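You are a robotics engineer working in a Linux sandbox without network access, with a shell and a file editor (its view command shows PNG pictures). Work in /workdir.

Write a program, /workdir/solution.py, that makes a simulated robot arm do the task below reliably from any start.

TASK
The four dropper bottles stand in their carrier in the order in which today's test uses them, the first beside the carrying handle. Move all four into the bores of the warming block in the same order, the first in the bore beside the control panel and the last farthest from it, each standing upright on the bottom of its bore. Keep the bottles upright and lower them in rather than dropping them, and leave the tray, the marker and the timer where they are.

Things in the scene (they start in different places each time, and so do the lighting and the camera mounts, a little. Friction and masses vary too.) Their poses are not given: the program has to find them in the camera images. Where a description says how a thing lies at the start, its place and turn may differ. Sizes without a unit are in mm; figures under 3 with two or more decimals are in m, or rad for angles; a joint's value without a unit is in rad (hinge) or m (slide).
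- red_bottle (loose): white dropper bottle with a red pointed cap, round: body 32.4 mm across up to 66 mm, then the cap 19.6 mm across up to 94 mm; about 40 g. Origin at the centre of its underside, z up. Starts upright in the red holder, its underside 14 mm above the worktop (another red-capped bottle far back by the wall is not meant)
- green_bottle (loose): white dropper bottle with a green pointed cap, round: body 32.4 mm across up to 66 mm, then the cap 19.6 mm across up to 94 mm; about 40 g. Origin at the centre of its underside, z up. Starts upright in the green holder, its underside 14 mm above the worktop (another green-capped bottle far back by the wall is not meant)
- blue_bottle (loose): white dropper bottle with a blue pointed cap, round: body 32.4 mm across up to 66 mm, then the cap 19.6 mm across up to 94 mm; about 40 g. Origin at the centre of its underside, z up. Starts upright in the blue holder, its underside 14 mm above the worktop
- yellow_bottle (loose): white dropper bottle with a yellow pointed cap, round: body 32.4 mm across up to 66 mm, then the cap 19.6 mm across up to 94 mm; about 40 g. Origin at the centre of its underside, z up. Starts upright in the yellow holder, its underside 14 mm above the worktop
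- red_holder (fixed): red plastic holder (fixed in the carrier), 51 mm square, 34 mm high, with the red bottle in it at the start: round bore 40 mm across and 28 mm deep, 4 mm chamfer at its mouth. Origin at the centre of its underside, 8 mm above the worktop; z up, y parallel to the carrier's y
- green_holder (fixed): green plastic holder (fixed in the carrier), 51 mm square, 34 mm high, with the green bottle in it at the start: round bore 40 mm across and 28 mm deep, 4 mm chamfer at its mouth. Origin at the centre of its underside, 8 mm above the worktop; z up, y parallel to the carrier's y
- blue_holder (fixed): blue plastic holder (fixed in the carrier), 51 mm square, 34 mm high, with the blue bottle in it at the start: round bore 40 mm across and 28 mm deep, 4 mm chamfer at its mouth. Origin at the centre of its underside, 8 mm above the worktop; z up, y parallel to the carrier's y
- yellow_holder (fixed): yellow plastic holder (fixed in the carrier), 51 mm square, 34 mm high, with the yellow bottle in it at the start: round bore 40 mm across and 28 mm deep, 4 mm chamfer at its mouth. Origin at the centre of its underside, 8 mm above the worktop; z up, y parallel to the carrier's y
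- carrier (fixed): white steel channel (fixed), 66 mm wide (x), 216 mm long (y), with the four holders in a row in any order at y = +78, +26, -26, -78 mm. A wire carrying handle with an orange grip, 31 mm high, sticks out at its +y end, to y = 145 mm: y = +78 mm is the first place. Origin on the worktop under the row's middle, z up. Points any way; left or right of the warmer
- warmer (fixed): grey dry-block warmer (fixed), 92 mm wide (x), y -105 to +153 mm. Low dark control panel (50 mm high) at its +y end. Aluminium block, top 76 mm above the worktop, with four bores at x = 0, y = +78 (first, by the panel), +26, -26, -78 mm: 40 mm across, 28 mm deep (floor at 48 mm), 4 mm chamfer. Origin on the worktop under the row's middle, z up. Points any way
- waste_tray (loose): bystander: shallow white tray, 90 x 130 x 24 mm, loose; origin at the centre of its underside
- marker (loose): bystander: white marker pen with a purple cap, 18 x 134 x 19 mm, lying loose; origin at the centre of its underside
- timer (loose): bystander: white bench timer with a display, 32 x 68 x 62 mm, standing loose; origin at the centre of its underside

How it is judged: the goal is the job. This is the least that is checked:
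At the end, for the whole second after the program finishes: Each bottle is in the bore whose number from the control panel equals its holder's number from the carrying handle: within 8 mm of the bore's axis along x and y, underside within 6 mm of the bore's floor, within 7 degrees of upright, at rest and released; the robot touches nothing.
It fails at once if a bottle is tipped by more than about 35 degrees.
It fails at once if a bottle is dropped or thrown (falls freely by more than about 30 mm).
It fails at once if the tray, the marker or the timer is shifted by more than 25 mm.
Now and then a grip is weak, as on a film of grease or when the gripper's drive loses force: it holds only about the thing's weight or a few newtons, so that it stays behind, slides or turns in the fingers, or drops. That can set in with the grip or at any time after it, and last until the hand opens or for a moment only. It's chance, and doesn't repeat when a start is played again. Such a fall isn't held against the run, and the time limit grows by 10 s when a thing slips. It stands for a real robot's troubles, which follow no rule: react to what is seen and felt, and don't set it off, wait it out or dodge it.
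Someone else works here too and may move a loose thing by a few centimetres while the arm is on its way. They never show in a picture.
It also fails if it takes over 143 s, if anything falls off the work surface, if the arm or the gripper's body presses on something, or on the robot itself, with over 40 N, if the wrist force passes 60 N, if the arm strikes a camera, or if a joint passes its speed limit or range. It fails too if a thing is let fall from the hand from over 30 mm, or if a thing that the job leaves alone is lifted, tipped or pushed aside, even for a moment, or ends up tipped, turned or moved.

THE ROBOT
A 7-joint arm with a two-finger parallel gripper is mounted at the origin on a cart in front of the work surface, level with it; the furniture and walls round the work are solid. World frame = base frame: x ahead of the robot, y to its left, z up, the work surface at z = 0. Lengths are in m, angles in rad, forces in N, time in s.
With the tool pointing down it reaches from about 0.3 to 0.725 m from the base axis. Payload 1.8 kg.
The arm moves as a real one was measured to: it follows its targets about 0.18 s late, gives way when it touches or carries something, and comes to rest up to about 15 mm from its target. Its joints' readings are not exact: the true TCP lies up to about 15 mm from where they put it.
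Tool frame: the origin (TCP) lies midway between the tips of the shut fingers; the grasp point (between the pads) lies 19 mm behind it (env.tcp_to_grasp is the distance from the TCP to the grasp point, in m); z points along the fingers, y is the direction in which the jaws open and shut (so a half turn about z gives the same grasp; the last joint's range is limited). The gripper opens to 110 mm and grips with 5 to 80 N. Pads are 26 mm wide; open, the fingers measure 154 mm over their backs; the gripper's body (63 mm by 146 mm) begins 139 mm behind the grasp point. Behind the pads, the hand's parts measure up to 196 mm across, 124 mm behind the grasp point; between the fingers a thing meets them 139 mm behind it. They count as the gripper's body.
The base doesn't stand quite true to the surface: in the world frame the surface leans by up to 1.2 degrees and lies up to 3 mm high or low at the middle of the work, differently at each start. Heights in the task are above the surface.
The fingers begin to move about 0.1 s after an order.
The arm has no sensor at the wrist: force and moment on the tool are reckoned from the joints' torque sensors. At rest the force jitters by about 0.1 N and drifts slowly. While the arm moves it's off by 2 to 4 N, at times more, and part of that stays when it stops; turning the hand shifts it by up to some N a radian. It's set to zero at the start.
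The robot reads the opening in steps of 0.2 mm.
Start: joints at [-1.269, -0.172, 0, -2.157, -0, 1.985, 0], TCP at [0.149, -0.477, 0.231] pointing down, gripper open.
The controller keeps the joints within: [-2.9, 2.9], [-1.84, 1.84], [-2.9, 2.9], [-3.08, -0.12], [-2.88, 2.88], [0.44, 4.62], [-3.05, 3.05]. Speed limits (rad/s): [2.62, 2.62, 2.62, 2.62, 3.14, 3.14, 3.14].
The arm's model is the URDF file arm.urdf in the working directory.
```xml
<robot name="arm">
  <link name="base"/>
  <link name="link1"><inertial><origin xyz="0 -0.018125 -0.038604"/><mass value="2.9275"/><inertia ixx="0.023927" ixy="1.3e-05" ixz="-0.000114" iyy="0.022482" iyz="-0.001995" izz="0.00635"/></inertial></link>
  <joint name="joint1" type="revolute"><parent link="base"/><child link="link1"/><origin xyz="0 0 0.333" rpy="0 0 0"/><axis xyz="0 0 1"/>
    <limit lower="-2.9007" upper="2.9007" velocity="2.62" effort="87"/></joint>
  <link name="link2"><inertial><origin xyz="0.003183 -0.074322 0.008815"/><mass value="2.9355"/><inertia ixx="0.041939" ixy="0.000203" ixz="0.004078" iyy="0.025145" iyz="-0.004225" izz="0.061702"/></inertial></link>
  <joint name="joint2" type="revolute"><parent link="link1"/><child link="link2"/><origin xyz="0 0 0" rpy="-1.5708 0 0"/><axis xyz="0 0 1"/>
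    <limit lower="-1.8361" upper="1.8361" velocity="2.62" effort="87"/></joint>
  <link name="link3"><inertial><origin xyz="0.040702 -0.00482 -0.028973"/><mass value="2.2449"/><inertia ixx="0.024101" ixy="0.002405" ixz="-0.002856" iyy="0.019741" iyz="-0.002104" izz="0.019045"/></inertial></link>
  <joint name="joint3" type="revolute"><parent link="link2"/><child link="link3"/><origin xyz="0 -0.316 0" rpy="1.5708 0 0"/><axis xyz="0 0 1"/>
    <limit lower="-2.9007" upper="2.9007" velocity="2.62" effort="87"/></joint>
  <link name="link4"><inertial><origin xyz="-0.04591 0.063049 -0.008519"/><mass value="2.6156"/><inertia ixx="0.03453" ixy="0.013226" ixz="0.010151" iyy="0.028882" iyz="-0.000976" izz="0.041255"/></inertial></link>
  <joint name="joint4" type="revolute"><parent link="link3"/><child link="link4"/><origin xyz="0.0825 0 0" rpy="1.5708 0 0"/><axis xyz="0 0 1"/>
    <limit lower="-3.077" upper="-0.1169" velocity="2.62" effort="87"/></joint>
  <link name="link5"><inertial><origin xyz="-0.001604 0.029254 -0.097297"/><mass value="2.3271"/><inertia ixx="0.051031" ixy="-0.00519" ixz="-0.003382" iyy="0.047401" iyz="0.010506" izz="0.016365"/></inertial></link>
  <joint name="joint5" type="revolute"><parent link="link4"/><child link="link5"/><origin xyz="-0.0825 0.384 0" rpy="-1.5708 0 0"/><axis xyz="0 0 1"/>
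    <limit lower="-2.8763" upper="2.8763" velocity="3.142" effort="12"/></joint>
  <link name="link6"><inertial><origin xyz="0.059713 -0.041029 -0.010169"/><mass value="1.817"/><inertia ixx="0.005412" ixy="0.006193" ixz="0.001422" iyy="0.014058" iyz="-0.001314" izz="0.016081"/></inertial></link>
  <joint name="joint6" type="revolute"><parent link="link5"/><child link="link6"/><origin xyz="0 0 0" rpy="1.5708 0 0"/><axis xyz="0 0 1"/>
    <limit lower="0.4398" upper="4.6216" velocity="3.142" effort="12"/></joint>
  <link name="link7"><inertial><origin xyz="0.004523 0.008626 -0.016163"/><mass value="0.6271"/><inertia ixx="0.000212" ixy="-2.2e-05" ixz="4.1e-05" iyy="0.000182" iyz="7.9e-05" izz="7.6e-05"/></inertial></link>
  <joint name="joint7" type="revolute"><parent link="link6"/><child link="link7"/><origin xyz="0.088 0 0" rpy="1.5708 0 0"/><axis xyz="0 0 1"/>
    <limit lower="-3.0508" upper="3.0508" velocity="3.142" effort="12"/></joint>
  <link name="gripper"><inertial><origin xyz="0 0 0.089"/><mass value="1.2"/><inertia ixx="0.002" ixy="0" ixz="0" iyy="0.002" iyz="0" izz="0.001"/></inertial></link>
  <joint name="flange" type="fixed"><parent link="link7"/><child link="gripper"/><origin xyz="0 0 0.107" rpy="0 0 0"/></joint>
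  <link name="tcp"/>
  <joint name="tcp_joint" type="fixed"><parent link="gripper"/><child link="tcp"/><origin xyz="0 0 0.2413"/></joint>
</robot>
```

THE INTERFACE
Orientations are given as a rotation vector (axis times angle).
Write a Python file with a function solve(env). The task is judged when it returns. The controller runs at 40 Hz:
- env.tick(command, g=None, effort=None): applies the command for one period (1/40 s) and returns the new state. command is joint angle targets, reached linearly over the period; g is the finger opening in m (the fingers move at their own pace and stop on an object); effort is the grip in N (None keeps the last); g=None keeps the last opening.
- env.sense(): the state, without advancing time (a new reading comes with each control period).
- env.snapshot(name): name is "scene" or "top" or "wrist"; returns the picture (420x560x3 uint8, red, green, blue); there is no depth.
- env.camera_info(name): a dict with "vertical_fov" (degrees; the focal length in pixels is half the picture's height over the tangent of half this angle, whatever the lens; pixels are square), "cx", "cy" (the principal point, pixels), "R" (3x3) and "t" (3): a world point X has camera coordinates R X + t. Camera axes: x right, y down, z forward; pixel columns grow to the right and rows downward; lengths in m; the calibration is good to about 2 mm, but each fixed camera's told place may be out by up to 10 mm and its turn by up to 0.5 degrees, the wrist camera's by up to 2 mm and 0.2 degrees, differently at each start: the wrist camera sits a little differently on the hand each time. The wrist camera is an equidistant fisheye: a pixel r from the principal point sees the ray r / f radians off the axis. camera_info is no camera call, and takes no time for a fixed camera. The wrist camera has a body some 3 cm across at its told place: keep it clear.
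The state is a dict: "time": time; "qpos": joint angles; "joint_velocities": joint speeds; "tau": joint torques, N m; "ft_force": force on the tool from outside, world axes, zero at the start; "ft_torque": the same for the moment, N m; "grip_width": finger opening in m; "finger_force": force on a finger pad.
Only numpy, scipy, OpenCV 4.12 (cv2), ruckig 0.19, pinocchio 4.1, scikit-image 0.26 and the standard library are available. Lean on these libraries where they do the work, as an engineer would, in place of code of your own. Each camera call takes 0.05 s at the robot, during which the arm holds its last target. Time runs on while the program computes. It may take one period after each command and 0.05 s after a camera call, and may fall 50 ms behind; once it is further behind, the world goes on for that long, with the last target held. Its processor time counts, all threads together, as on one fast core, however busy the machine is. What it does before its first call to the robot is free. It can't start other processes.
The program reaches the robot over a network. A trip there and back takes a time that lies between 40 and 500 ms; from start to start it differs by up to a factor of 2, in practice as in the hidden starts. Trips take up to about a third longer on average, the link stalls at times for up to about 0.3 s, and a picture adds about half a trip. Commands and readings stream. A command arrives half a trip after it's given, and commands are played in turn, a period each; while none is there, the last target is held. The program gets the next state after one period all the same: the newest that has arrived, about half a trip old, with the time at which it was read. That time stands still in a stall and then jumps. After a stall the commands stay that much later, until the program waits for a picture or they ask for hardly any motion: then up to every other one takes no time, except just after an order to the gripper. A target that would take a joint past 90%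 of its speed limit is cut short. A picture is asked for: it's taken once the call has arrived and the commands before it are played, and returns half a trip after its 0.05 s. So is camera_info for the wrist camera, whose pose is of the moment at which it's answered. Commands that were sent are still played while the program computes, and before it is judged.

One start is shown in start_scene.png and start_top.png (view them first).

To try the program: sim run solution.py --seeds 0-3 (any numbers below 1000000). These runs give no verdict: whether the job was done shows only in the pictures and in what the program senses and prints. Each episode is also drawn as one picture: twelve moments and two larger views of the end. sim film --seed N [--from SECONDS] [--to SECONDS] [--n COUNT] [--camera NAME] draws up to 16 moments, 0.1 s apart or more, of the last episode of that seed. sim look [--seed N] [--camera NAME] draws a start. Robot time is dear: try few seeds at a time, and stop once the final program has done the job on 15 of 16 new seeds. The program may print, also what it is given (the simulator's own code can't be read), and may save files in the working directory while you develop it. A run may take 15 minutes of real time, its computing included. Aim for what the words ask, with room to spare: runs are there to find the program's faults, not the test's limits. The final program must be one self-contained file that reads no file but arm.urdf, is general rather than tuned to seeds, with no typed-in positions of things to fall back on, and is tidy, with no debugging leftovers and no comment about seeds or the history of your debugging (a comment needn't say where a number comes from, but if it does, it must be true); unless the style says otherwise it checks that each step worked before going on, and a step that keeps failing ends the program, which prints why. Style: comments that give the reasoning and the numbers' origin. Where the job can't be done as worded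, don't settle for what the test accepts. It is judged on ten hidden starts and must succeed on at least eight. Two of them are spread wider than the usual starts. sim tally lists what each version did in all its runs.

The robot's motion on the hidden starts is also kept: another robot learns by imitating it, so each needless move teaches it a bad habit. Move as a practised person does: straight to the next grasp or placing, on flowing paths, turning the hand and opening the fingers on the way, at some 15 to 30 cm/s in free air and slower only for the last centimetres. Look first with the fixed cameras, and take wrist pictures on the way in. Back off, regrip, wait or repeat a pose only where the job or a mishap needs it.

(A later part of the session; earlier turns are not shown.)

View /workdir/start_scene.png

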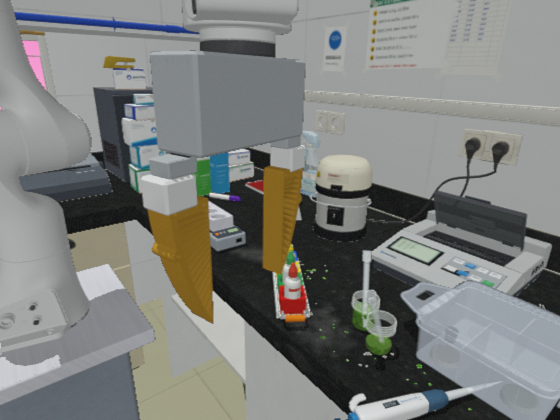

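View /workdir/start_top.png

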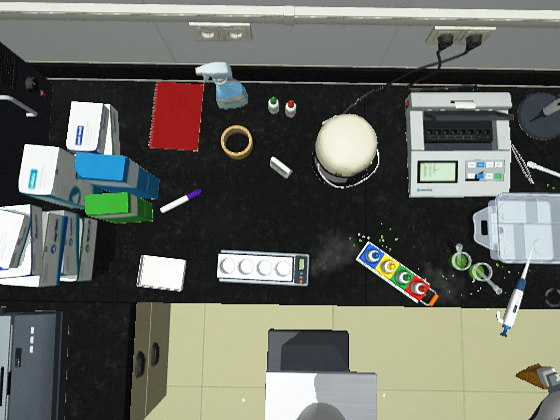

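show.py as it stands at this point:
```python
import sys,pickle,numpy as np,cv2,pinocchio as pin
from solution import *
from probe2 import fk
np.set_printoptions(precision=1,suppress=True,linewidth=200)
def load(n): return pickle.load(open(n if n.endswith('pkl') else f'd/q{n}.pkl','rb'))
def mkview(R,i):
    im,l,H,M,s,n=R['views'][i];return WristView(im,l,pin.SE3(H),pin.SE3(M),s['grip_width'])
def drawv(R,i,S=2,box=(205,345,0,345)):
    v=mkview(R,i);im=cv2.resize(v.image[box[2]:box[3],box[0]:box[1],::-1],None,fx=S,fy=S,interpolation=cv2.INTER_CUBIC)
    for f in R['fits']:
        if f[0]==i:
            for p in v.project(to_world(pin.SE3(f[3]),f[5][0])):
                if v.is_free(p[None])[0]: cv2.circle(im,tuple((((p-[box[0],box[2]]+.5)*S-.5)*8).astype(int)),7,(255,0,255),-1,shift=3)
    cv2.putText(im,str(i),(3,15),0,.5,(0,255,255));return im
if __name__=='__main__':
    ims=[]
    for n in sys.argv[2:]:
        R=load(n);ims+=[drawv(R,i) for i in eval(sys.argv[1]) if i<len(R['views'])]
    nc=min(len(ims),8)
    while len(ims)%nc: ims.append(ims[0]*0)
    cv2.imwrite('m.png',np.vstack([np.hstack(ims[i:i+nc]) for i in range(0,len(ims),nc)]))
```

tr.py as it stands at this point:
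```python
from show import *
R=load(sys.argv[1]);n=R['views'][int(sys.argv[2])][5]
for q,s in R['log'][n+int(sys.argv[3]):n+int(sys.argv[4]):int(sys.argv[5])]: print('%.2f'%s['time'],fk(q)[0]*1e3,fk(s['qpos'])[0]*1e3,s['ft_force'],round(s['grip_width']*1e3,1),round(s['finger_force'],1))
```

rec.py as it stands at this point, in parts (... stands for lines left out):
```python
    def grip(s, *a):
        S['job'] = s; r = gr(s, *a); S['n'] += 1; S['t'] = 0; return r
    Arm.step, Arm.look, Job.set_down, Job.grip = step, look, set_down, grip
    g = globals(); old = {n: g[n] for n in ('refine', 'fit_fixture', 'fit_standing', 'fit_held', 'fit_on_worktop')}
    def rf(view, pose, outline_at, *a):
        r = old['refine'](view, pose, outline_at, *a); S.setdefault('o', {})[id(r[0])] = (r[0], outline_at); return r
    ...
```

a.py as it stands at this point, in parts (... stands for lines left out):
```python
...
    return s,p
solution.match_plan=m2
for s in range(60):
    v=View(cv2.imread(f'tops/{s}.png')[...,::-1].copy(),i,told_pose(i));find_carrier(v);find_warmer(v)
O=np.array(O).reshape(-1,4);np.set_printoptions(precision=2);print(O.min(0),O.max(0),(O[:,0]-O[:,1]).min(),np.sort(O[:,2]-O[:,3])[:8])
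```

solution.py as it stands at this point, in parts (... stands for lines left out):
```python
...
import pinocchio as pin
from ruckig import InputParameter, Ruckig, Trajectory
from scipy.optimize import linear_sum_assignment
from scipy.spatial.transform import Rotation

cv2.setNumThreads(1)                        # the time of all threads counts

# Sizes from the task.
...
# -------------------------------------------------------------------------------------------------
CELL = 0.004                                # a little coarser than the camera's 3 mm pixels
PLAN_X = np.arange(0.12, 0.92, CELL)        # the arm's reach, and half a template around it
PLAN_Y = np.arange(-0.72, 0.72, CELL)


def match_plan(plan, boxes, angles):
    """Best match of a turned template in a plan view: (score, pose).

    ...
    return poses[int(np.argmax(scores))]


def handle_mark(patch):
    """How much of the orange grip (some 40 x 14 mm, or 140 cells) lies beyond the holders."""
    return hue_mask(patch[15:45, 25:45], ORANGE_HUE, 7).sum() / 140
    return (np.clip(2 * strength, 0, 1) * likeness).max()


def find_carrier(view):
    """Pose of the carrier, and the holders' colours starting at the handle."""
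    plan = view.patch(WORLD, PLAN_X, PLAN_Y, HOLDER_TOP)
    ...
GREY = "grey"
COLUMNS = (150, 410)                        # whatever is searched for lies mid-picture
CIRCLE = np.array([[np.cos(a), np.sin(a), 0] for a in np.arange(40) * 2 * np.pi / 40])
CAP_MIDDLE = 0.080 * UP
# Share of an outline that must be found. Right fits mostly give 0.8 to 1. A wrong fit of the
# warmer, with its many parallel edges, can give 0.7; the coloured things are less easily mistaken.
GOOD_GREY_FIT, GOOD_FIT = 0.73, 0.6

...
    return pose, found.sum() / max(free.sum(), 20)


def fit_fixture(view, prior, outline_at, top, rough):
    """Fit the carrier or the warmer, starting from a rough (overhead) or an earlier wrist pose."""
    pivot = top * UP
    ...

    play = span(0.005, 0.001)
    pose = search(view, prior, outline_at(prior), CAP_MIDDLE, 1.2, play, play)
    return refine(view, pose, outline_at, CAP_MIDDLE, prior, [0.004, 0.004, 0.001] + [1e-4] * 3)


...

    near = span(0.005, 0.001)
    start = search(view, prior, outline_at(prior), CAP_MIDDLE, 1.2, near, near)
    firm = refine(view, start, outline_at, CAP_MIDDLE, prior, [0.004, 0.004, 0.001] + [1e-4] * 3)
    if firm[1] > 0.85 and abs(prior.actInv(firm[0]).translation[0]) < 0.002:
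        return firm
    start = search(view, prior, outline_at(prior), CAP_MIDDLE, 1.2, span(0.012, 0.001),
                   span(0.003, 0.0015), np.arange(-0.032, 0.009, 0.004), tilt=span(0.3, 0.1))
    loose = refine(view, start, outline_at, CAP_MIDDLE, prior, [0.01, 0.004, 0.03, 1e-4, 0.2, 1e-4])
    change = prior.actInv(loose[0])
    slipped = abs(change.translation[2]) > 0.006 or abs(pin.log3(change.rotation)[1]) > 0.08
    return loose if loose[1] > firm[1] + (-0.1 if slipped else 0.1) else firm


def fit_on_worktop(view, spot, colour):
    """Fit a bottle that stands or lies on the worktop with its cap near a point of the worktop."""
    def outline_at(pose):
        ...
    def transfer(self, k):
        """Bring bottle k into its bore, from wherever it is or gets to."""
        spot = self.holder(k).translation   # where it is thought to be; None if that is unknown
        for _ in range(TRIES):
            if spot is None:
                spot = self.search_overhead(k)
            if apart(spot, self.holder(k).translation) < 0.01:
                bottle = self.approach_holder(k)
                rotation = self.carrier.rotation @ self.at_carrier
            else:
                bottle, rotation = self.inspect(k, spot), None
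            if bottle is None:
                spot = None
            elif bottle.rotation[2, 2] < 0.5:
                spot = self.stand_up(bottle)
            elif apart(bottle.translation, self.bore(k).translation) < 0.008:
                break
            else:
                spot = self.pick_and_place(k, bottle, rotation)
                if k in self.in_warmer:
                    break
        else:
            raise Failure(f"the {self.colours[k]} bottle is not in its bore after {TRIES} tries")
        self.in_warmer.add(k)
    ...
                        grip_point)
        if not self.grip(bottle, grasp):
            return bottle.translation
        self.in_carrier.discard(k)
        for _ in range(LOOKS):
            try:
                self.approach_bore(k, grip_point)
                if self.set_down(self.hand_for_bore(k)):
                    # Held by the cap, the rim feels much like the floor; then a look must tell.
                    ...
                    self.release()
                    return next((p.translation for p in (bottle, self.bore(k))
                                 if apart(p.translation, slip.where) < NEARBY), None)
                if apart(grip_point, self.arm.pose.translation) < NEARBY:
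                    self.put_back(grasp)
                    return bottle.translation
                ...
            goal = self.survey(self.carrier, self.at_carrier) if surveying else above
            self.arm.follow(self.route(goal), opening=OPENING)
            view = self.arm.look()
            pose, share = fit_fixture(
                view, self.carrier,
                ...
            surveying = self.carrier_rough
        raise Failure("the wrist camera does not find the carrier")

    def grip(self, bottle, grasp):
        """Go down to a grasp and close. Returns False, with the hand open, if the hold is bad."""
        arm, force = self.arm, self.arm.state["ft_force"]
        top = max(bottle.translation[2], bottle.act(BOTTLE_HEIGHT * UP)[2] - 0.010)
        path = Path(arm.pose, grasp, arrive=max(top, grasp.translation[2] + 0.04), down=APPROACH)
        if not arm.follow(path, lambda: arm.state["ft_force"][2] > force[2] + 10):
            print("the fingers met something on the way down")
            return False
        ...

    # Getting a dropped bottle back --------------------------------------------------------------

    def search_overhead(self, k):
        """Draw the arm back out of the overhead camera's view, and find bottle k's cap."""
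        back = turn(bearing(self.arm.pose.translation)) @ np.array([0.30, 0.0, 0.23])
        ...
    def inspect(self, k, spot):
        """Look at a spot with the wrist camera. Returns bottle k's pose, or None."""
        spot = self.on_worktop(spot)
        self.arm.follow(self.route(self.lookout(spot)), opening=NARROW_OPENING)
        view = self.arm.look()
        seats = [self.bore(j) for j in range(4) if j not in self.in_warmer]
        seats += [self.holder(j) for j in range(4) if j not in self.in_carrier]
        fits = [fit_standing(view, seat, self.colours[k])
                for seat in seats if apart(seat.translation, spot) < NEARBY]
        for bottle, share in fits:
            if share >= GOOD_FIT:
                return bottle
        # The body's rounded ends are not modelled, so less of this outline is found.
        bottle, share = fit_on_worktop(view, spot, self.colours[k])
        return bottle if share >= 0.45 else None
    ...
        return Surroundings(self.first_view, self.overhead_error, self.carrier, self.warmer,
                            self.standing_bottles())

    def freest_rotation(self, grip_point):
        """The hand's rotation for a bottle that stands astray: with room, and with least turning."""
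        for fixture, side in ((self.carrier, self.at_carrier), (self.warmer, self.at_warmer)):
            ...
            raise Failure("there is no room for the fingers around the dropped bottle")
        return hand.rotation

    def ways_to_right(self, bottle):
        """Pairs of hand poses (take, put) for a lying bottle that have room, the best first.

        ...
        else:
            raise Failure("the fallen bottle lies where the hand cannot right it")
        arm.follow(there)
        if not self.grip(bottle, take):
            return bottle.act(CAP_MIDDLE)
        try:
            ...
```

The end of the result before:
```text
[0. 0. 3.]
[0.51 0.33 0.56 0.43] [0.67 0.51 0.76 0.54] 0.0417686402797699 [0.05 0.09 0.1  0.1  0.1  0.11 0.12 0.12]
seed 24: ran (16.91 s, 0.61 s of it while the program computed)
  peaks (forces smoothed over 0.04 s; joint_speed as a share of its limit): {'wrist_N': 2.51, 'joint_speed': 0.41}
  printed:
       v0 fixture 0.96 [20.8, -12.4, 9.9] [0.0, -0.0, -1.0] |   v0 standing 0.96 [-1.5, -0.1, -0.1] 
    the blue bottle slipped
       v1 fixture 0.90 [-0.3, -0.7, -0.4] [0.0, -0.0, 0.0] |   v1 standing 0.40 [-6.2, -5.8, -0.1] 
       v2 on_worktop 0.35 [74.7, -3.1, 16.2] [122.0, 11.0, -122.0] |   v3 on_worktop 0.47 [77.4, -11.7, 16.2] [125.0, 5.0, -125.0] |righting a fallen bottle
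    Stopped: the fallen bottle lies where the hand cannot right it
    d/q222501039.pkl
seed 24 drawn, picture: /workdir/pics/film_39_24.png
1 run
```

```bash
cd /workdir; python - <<'E'
from show import *
B=(180,380,60,300)
cv2.imwrite('m.png',np.hstack([drawv(load('222501039'),i,3,B) for i in (1,2,3)]))
E
python tr.py 222501039 0 62 115 2
```

View /workdir/m.png

```text
5.98 [473.  390.2  61.3] [473.1 387.8  60. ] [-2.4 -0.1  0.5] 29.9 25.0
6.03 [473.  390.2  64.1] [473.1 387.8  60. ] [-2.2 -0.1  0.6] 29.9 25.0
6.08 [473.  390.2  69.3] [473.2 387.9  60.3] [-2.1  0.2 -1.7] 29.9 25.0
6.12 [473.  390.2  76.9] [473.1 387.8  61.4] [-1.8 -2.  -2.4] 29.9 25.0
6.18 [473.  390.2  86.6] [472.8 387.6  65.6] [-1.5 -0.5 -3.8] 29.9 25.0
6.23 [473.  390.2  97.3] [472.7 387.6  72.2] [-1.4  0.3 -2.8] 29.9 25.0
6.28 [473.  390.2 108.3] [472.6 387.6  81.2] [-1.7 -1.  -2.7] 29.9 25.0
6.33 [473.  390.2 119.3] [472.6 387.5  91.8] [-2.1 -0.8 -1.9] 29.9 25.0
6.38 [473.  390.2 130.3] [472.5 387.5 103. ] [-1.   0.8 -0.8] 31.8 1.9
6.43 [473.  390.1 140.7] [472.5 387.5 114.4] [-3.4  0.3 -0.8] 32.9 0.0
6.48 [473.1 389.7 148.9] [472.5 387.6 125.8] [-0.5  0.8 -1.2] 32.7 0.0
6.53 [473.3 389.1 154.9] [472.5 387.6 136.8] [-0.8 -0.   2.4] 21.8 0.0
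6.58 [473.4 388.4 158.5] [472.5 387.3 146.3] [-1.4  2.   1.2] 8.1 0.0
6.63 [473.5 388.1 160. ] [472.5 386.8 153.3] [-2.1 -0.8  0.4] 2.8 0.0
6.68 [473.5 388.1 160. ] [472.5 386.2 157.9] [-0.9  1.1  0.4] 1.1 0.0
6.72 [473.5 388.1 160. ] [472.6 385.8 159.9] [-1.2  0.6  0.9] 0.4 0.0
6.86 [473.5 388.1 160. ] [472.8 385.8 160.7] [-1.3  0.1 -1.2] 0.4 0.0
6.90 [473.5 388.1 160. ] [472.8 385.8 160.7] [-1.2 -0.2 -1.3] 0.4 0.0
6.95 [473.5 388.1 160. ] [472.8 385.8 160.7] [-1.1 -0.1 -1.3] 0.4 0.0
7.01 [473.5 388.1 160. ] [472.8 385.8 160.7] [-1.3 -0.1 -1.4] 5.2 0.0
7.07 [473.5 388.1 160. ] [472.8 385.8 160.7] [-1.2 -0.1 -1.2] 23.3 0.0
7.12 [473.5 388.1 160. ] [472.8 385.8 160.7] [-1.3 -0.2 -1.3] 42.3 0.0
7.16 [473.5 388.1 160. ] [472.8 385.8 160.7] [-1.2 -0.1 -1.2] 51.4 0.0
7.22 [473.6 388.4 159.5] [472.8 385.8 160.7] [-1.  -0.1 -1.1] 56.0 0.0
7.27 [474.  389.1 157.7] [472.8 385.8 160.7] [-1.  -0.1 -1.1] 57.3 0.0
7.30 [474.3 389.7 154.3] [472.8 385.8 160.7] [-1.1 -0.2 -1. ] 57.8 0.0
7.37 [474.4 389.9 150.1] [473.  385.9 159.6] [-1.2  1.3  1.1] 58.0 0.0
```

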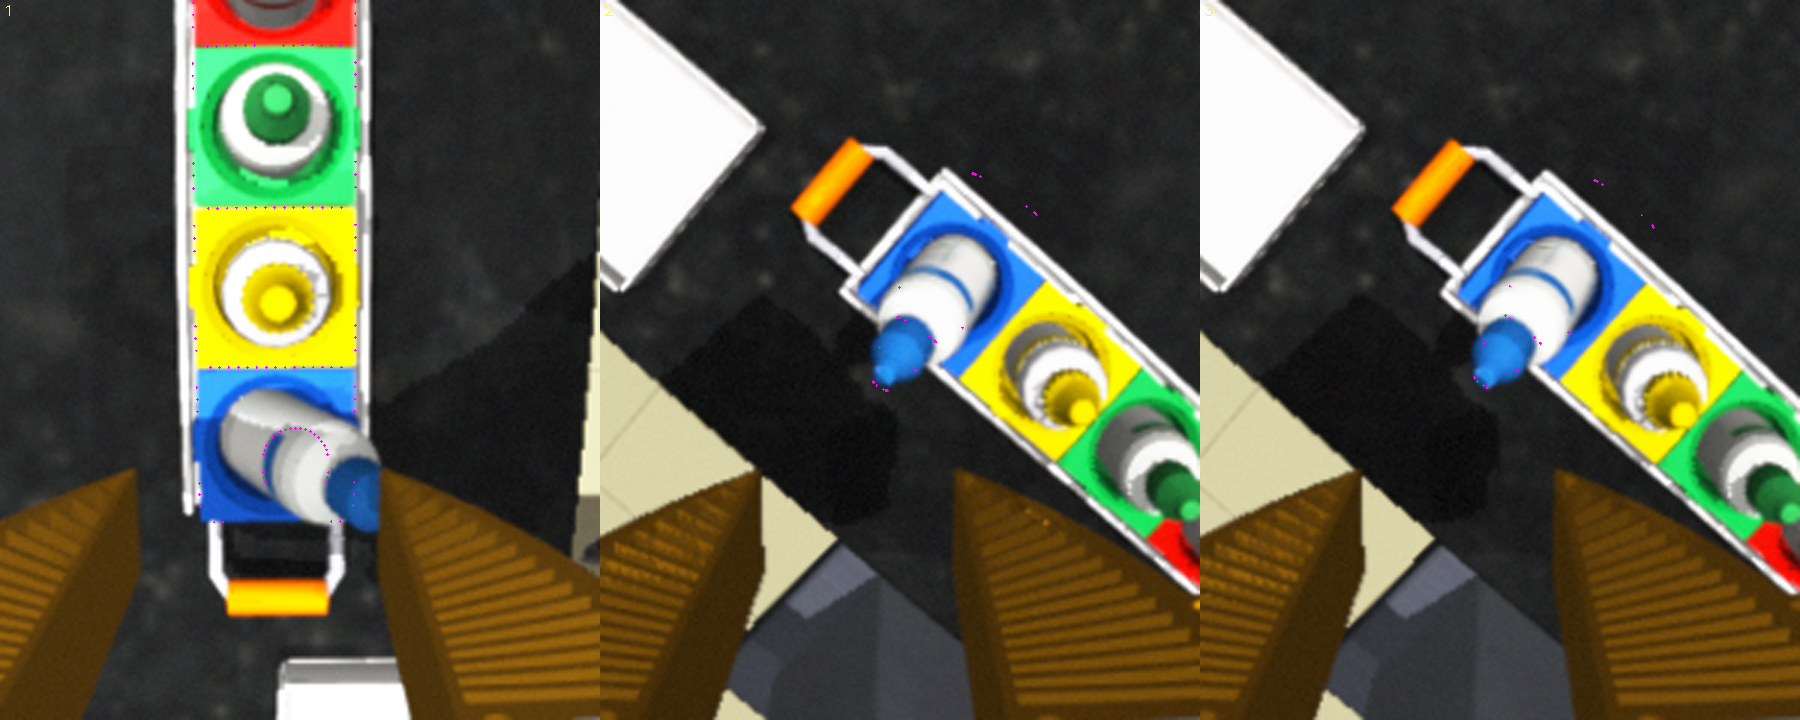

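```bash
cd /workdir; python - <<'E'
s=open('solution.py').read()
def rep(a,b):
    global s
    assert s.count(a)==1,a
    s=s.replace(a,b)
a=s.index('def match_plan');b=s.index('def handle_mark')
s=s[:a]+'''def match_plan(plan, boxes, angles, count):
    """The poses of the best few matches of a turned template in a plan view, the best first.

    The template is painted from boxes (x0, x1, y0, y1, value). It is given zero mean and scaled
    so that the score is the contrast between its bright and its dark parts.
    """
    half = 44
    x, y = np.meshgrid(*[np.arange(-half, half + 1) * CELL] * 2, indexing="ij")
    scores = []
    for angle in angles:
        u, v = x * np.cos(angle) + y * np.sin(angle), y * np.cos(angle) - x * np.sin(angle)
        template = np.full(x.shape, np.nan, np.float32)
        for x0, x1, y0, y1, value in boxes:
            template[(u >= x0) & (u <= x1) & (v >= y0) & (v <= y1)] = value
        template = np.nan_to_num(template - np.nanmean(template))
        scores.append(cv2.matchTemplate(plan, template / np.abs(template).sum(), cv2.TM_CCORR))
    best = np.max(scores, axis=0)
    peaks = peak_local_max(best, round(0.08 / CELL), exclude_border=False, num_peaks=count)
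    return [pin.SE3(turn(angles[np.argmax([score[i, j] for score in scores])]),
                    np.array([PLAN_X[i + half], PLAN_Y[j + half], 0])) for i, j in peaks]


def best_marked(view, poses, mark, height, what):
    """Of the poses and their half turns, the one with the clearest mark at its +y end.

    Clutter can match a plain outline nearly as well as the thing itself, so the mark decides both
    which thing and which end it is. `mark` scores a patch of 2 mm cells from 0 to about 1.
    """
    poses = poses + [pose * pin.SE3(turn(np.pi), np.zeros(3)) for pose in poses]
    xs, ys = np.arange(-0.060, 0.060, 0.002), np.arange(0.070, 0.190, 0.002)
    scores = [mark(view.patch(pose, xs, ys, height)) for pose in poses]
    if max(scores, default=0) < 0.4:
        raise Failure(f"the overhead camera does not find {what}")
    return poses[int(np.argmax(scores))]


'''+s[b:]
a=s.index('def find_carrier');b=s.index('def blobs')
s=s[:a]+'''def holder_colours(view, pose):
    """The four colours in the order of the places, or None if they are not all there."""
    square = span(0.022, 0.002)
    tops = [view.patch(pose, square, square + y, HOLDER_TOP) for y in PLACES]
    share = np.array([[hue_mask(top, hue).mean() for hue in HUES.values()] for top in tops])
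    places, colours = linear_sum_assignment(share, maximize=True)
    # A holder's colour fills about half of its square; the rest is the white bottle.
    return [list(HUES)[c] for c in colours] if share[places, colours].min() > 0.25 else None


def find_carrier(view):
    """Pose of the carrier, and the holders' colours starting at the handle."""
    plan = view.patch(WORLD, PLAN_X, PLAN_Y, HOLDER_TOP)
    coloured = sum(hue_mask(plan, hue) for hue in HUES.values()).astype(np.float32)
    strip = [(-0.045, 0.045, -0.122, 0.122, 0), (-0.026, 0.026, -0.104, 0.104, 1)]
    rows = [pose for pose in match_plan(coloured, strip, HALF_TURN, 5)
            if holder_colours(view, pose)]
    pose = best_marked(view, rows, handle_mark, HANDLE_TOP, "the carrier with its handle")
    return pose, holder_colours(view, pose)


def find_warmer(view):
    """Pose of the warmer: a bright block in a grey housing on the dark worktop."""
    plan = view.patch(WORLD, PLAN_X, PLAN_Y, BLOCK_TOP).min(axis=2).astype(np.float32)
    bright = np.minimum(plan / 150, 1)          # clipped, so that shade counts as much as glare
    block = (-0.033, 0.033, -0.106, 0.106, 1)
    either_way = [(-0.066, 0.066, -0.130, 0.130, 0), (-0.046, 0.046, -0.105, 0.105, 0.55), block]
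    pose = best_marked(view, match_plan(bright, either_way, HALF_TURN, 5), panel_mark, PANEL_TOP,
                       "the warmer with its control panel")
    # Now that the panel's end is known, the whole shape gives a better pose.
    with_panel = [(-0.066, 0.066, -0.125, 0.170, 0), (-0.046, 0.046, -0.105, 0.153, 0.55),
                  (-0.038, 0.038, 0.110, 0.148, 0.4), block]
    angles = heading(pose.rotation) + np.radians(np.arange(-4, 5))
    return min(match_plan(bright, with_panel, angles, 5),
               key=lambda match: apart(match.translation, pose.translation))


'''+s[b:]
rep("PLAN_Y = np.arange(-0.72, 0.72, CELL)\n","PLAN_Y = np.arange(-0.72, 0.72, CELL)\nHALF_TURN = np.radians(np.arange(0, 180, 3))\n")
rep("import Rotation\n","import Rotation\nfrom skimage.feature import peak_local_max\n")
a=s.index('def fit_on_worktop');b=s.index('# ----',a)
s=s[:a]+'''def fit_best_guess(view, guesses, outline_at, pivot, sigmas):
    """Refine whichever of the guessed poses has the clearest edges under its outline."""
    def clearness(pose):
        outline = outline_at(pose)
        return edge_offsets(view, outline, *in_picture(view, pose, outline), 3)[1].mean()

    guess = max(guesses, key=clearness)
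    return refine(view, guess, outline_at, pivot, guess, sigmas)


def fit_wedged(view, seat, colour):
    """Fit, by its cap, a bottle that has fallen askew into a holder or a bore."""
    pivot = 0.015 * UP                      # about where its axis crosses that of the bore
    tilts = [np.r_[0, 0, 0, tilt * np.cos(way), tilt * np.sin(way), 0]
             for tilt in np.radians(np.arange(14, 40, 3))
             for way in np.arange(0, 2 * np.pi, 0.05 / tilt)]
    raised = seat * pin.SE3(np.eye(3), 0.005 * UP)
    return fit_best_guess(view, [moved(raised, tilt, pivot) for tilt in tilts],
                          lambda pose: silhouette(view, pose, CAPS[colour], colour), pivot,
                          [0.002, 0.002, 0.004, 0.1, 0.1, FIXED])


def fit_on_worktop(view, spot, colour):
    """Fit a bottle that stands or lies on the worktop with its cap near a point of the worktop."""
    def outline_at(pose):
        body = silhouette(view, pose, BODY, GREY)
        return join([silhouette(view, pose, CAPS[colour], colour),
                     part_of(body, body.normals[:, 2] < 0.8)])      # but for where the cap is

    lying = [turn(angle) @ pitch(np.pi / 2) for angle in np.radians(np.arange(0, 360, 4))]
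    # For each way to be: the cap's height, the rotations, and what is free to vary in the fit.
    ways = ((CAP_MIDDLE[2], [np.eye(3)], [0.01, 0.01, FIXED, FIXED, FIXED, FIXED]),
            (BODY_RADIUS, lying, [FIXED, 0.01, 0.01, 0.2, FIXED, FIXED]))
    around, fits = span(0.05, 0.001), [(None, 0.0)]
    for height, rotations, sigmas in ways:
        patch = view.patch(pin.SE3(np.eye(3), spot), around, around, height)
        for cap in blobs(hue_mask(patch, HUES[colour]), spot + grid(around, around, height), 120):
            guesses = [pin.SE3(rotation, cap - rotation @ CAP_MIDDLE) for rotation in rotations]
            fits.append(fit_best_guess(view, guesses, outline_at, CAP_MIDDLE, sigmas))
    return max(fits, key=lambda fit: fit[1])


'''+s[b:]
s=s.replace("[1e-4] * 3","[FIXED] * 3");rep("0.03, 1e-4, 0.2, 1e-4]","0.03, FIXED, 0.2, FIXED]")
rep("CAP_MIDDLE = 0.080 * UP\n","CAP_MIDDLE = 0.080 * UP\nFIXED = 1e-4                                # as a sigma: this part of a pose is not to be fitted\n")
rep('''        fits = [fit_standing(view, seat, self.colours[k])
                for seat in seats if apart(seat.translation, spot) < NEARBY]
        for bottle, share in fits:
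            if share >= GOOD_FIT:
                return bottle
''','''        seats = [seat for seat in seats if apart(seat.translation, spot) < 0.055]
        for fit in (fit_standing, fit_wedged):
            bottle, share = max((fit(view, seat, self.colours[k]) for seat in seats),
                                key=lambda found: found[1], default=(None, 0))
            if share >= GOOD_FIT:
                return bottle
''')
rep("for j in range(4) if j not in self.in_carrier]","for j in {k, *range(k)}]")
rep("for j in {k, *range(k)}]","for j in range(k + 1)]")
a=s.index('    def freest_rotation');b=s.index('    def ways_to_right')
s=s[:a]+'''    def grasp_astray(self, bottle):
        """The hand's pose and opening for a more or less upright bottle, wherever it is."""
        point = bottle.act(GRIP_HEIGHT * UP)
        for fixture, side in ((self.carrier, self.at_carrier), (self.warmer, self.at_warmer)):
            local = fixture.actInv(point)
            if abs(local[0]) < 0.025 and abs(local[1]) < 0.10:
                # In a holder or a bore, perhaps askew: wide jaws closing on the row right it.
                return fixture * pin.SE3(side, local * [0, 1, 1]), 0.105
        hands = [pin.SE3(turn(bearing(point) + angle) @ POINTING_DOWN, point)
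                 for angle in np.radians(np.arange(-120, 121, 10))]
        room = self.surroundings().room
        hand = max(hands, key=lambda h: room(h) - 0.001 * abs(turn_between(self.arm.pose, h)))
        if room(hand) < LEAST_ROOM:
            raise Failure("there is no room for the fingers around the dropped bottle")
        return hand, NARROW_OPENING

'''+s[b:]
a=s.index('        for _ in range(TRIES):');b=s.index('        self.in_carrier.discard(k)')
s=s[:a]+'''        for _ in range(TRIES):
            if spot is None:
                spot = self.search_overhead(k)
            in_holder = apart(spot, self.holder(k).translation) < 0.01
            bottle = self.approach_holder(k) if in_holder else None
            if bottle is not None:
                grasp = bottle * pin.SE3(self.at_carrier, GRIP_HEIGHT * UP)
                spot = self.pick_and_place(k, bottle, grasp, OPENING)
            else:
                spot = self.recover(k, spot)
            if k in self.in_warmer:
                return
        raise Failure(f"the {self.colours[k]} bottle is not in its bore after {TRIES} tries")

    def pick_and_place(self, k, bottle, grasp, opening):
        """One try with a standing bottle. Returns where it is then, or None if that is unknown."""
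        if not self.grip(bottle, grasp, opening):
            return bottle.translation
'''+s[b:]
rep("self.approach_bore(k, grip_point)","self.approach_bore(k, grasp.translation)");rep("apart(grip_point, self.arm","apart(grasp.translation, self.arm")
rep("def grip(self, bottle, grasp):","def grip(self, bottle, grasp, opening):");rep("> force[2] + 10):","> force[2] + 10, opening):");rep("self.grip(bottle, take)","self.grip(bottle, take, NARROW_OPENING)")
rep('''    def search_overhead(''','''    def recover(self, k, spot):
        """Look for bottle k at a spot and bring it a step further. Returns where it is then."""
        bottle = self.inspect(k, spot)
        if bottle is None:
            return None
        tilt = np.arccos(min(bottle.rotation[2, 2], 1))
        if tilt > np.radians(60):
            return self.stand_up(bottle)
        if tilt < np.radians(5) and apart(bottle.translation, self.bore(k).translation) < 0.008:
            self.in_warmer.add(k)
            return bottle.translation
        return self.pick_and_place(k, bottle, *self.grasp_astray(bottle))

    def search_overhead(''')
rep("self.route(self.lookout(spot)), opening=NARROW_OPENING","self.route(self.lookout(spot)), opening=NARROW_OPENING")
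open('solution.py','w').write(s)
s=open('rec.py').read().replace("'fit_on_worktop')}","'fit_on_worktop', 'fit_wedged')}");open('rec.py','w').write(s)
E
for s in $(seq 60 159); do f=$(sim look --seed $s --camera top | cut -d' ' -f2); mv $f tops/$s.png; done
cat > a.py <<'E'
from show import *
import glob,solution,time
np.set_printoptions(precision=2)
D=pickle.load(open(sorted(glob.glob('d/p*.pkl'))[1],'rb'));i=D['top_i'];pm=solution.panel_mark;O=[];out=[];P=[]
def m2(p): r=pm(p);O[-1].append(r);return r
solution.panel_mark=m2
for s in range(160):
    O.append([]);v=View(cv2.imread(f'tops/{s}.png')[...,::-1].copy(),i,told_pose(i));t=time.process_time();c,_=find_carrier(v);w=find_warmer(v);P.append(np.r_[c.translation[:2],w.translation[:2]])
    out.append(np.vstack([v.patch(c,span(.05,.0025),span(.16,.0025),.042),v.patch(w,span(.055,.0025),span(.16,.0025),.076)]))
O=np.array([np.sort(o)[-2:] for o in O]);print(time.process_time()-t,np.sort(O[:,0])[-8:],np.sort(O[:,1])[:8],np.min(P,0),np.max(P,0))
cv2.imwrite('m2.png',np.vstack([np.hstack(out[i:i+16]) for i in range(0,160,16)])[...,::-1])
R=load('222501039');F=[f for f in R['fits'] if f[1]=='fit_fixture'][-1];c=pin.SE3(F[3])
for j in (1,2,3):
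    v=mkview(R,j);t=time.process_time()
    for k in (0,1):
        b,q=fit_wedged(v,standing(c,k,.014),'blue');print(j,k,q,c.actInv(b).translation*1e3,c.rotation.T@b.rotation[:,2],fit_standing(v,standing(c,k,.014),'blue')[1],time.process_time()-t)
E
python a.py
```

View /workdir/m2.png

```text
0.24606681299999877 [0.62 0.64 0.65 0.65 0.66 0.67 0.73 0.75] [0.87 0.88 0.88 0.89 0.89 0.89 0.89 0.89] [ 0.4  -0.28  0.4  -0.24] [0.59 0.36 0.6  0.36]
1 0 1.0 [ 6.57 77.03 19.95] [-0.44  0.05  0.9 ] 0.4 0.35306984799999697
1 1 0.3 [ 2.35 20.66 18.87] [-0.14  0.28  0.95] 0.25 0.7066540040000007
2 0 0.8 [ 4.   77.64 20.76] [-0.44  0.11  0.89] 0.25806451612903225 0.3470497990000041
2 1 0.525 [ 0.68 19.93 20.1 ] [-0.05  0.4   0.91] 0.5416666666666666 0.7156886229999984
3 0 0.7 [ 4.44 77.54 20.83] [-0.44  0.11  0.89] 0.2903225806451613 0.35001404500000177
3 1 0.525 [ 0.83 19.72 20.37] [-0.05  0.41  0.91] 0.5 0.7290043619999977
```

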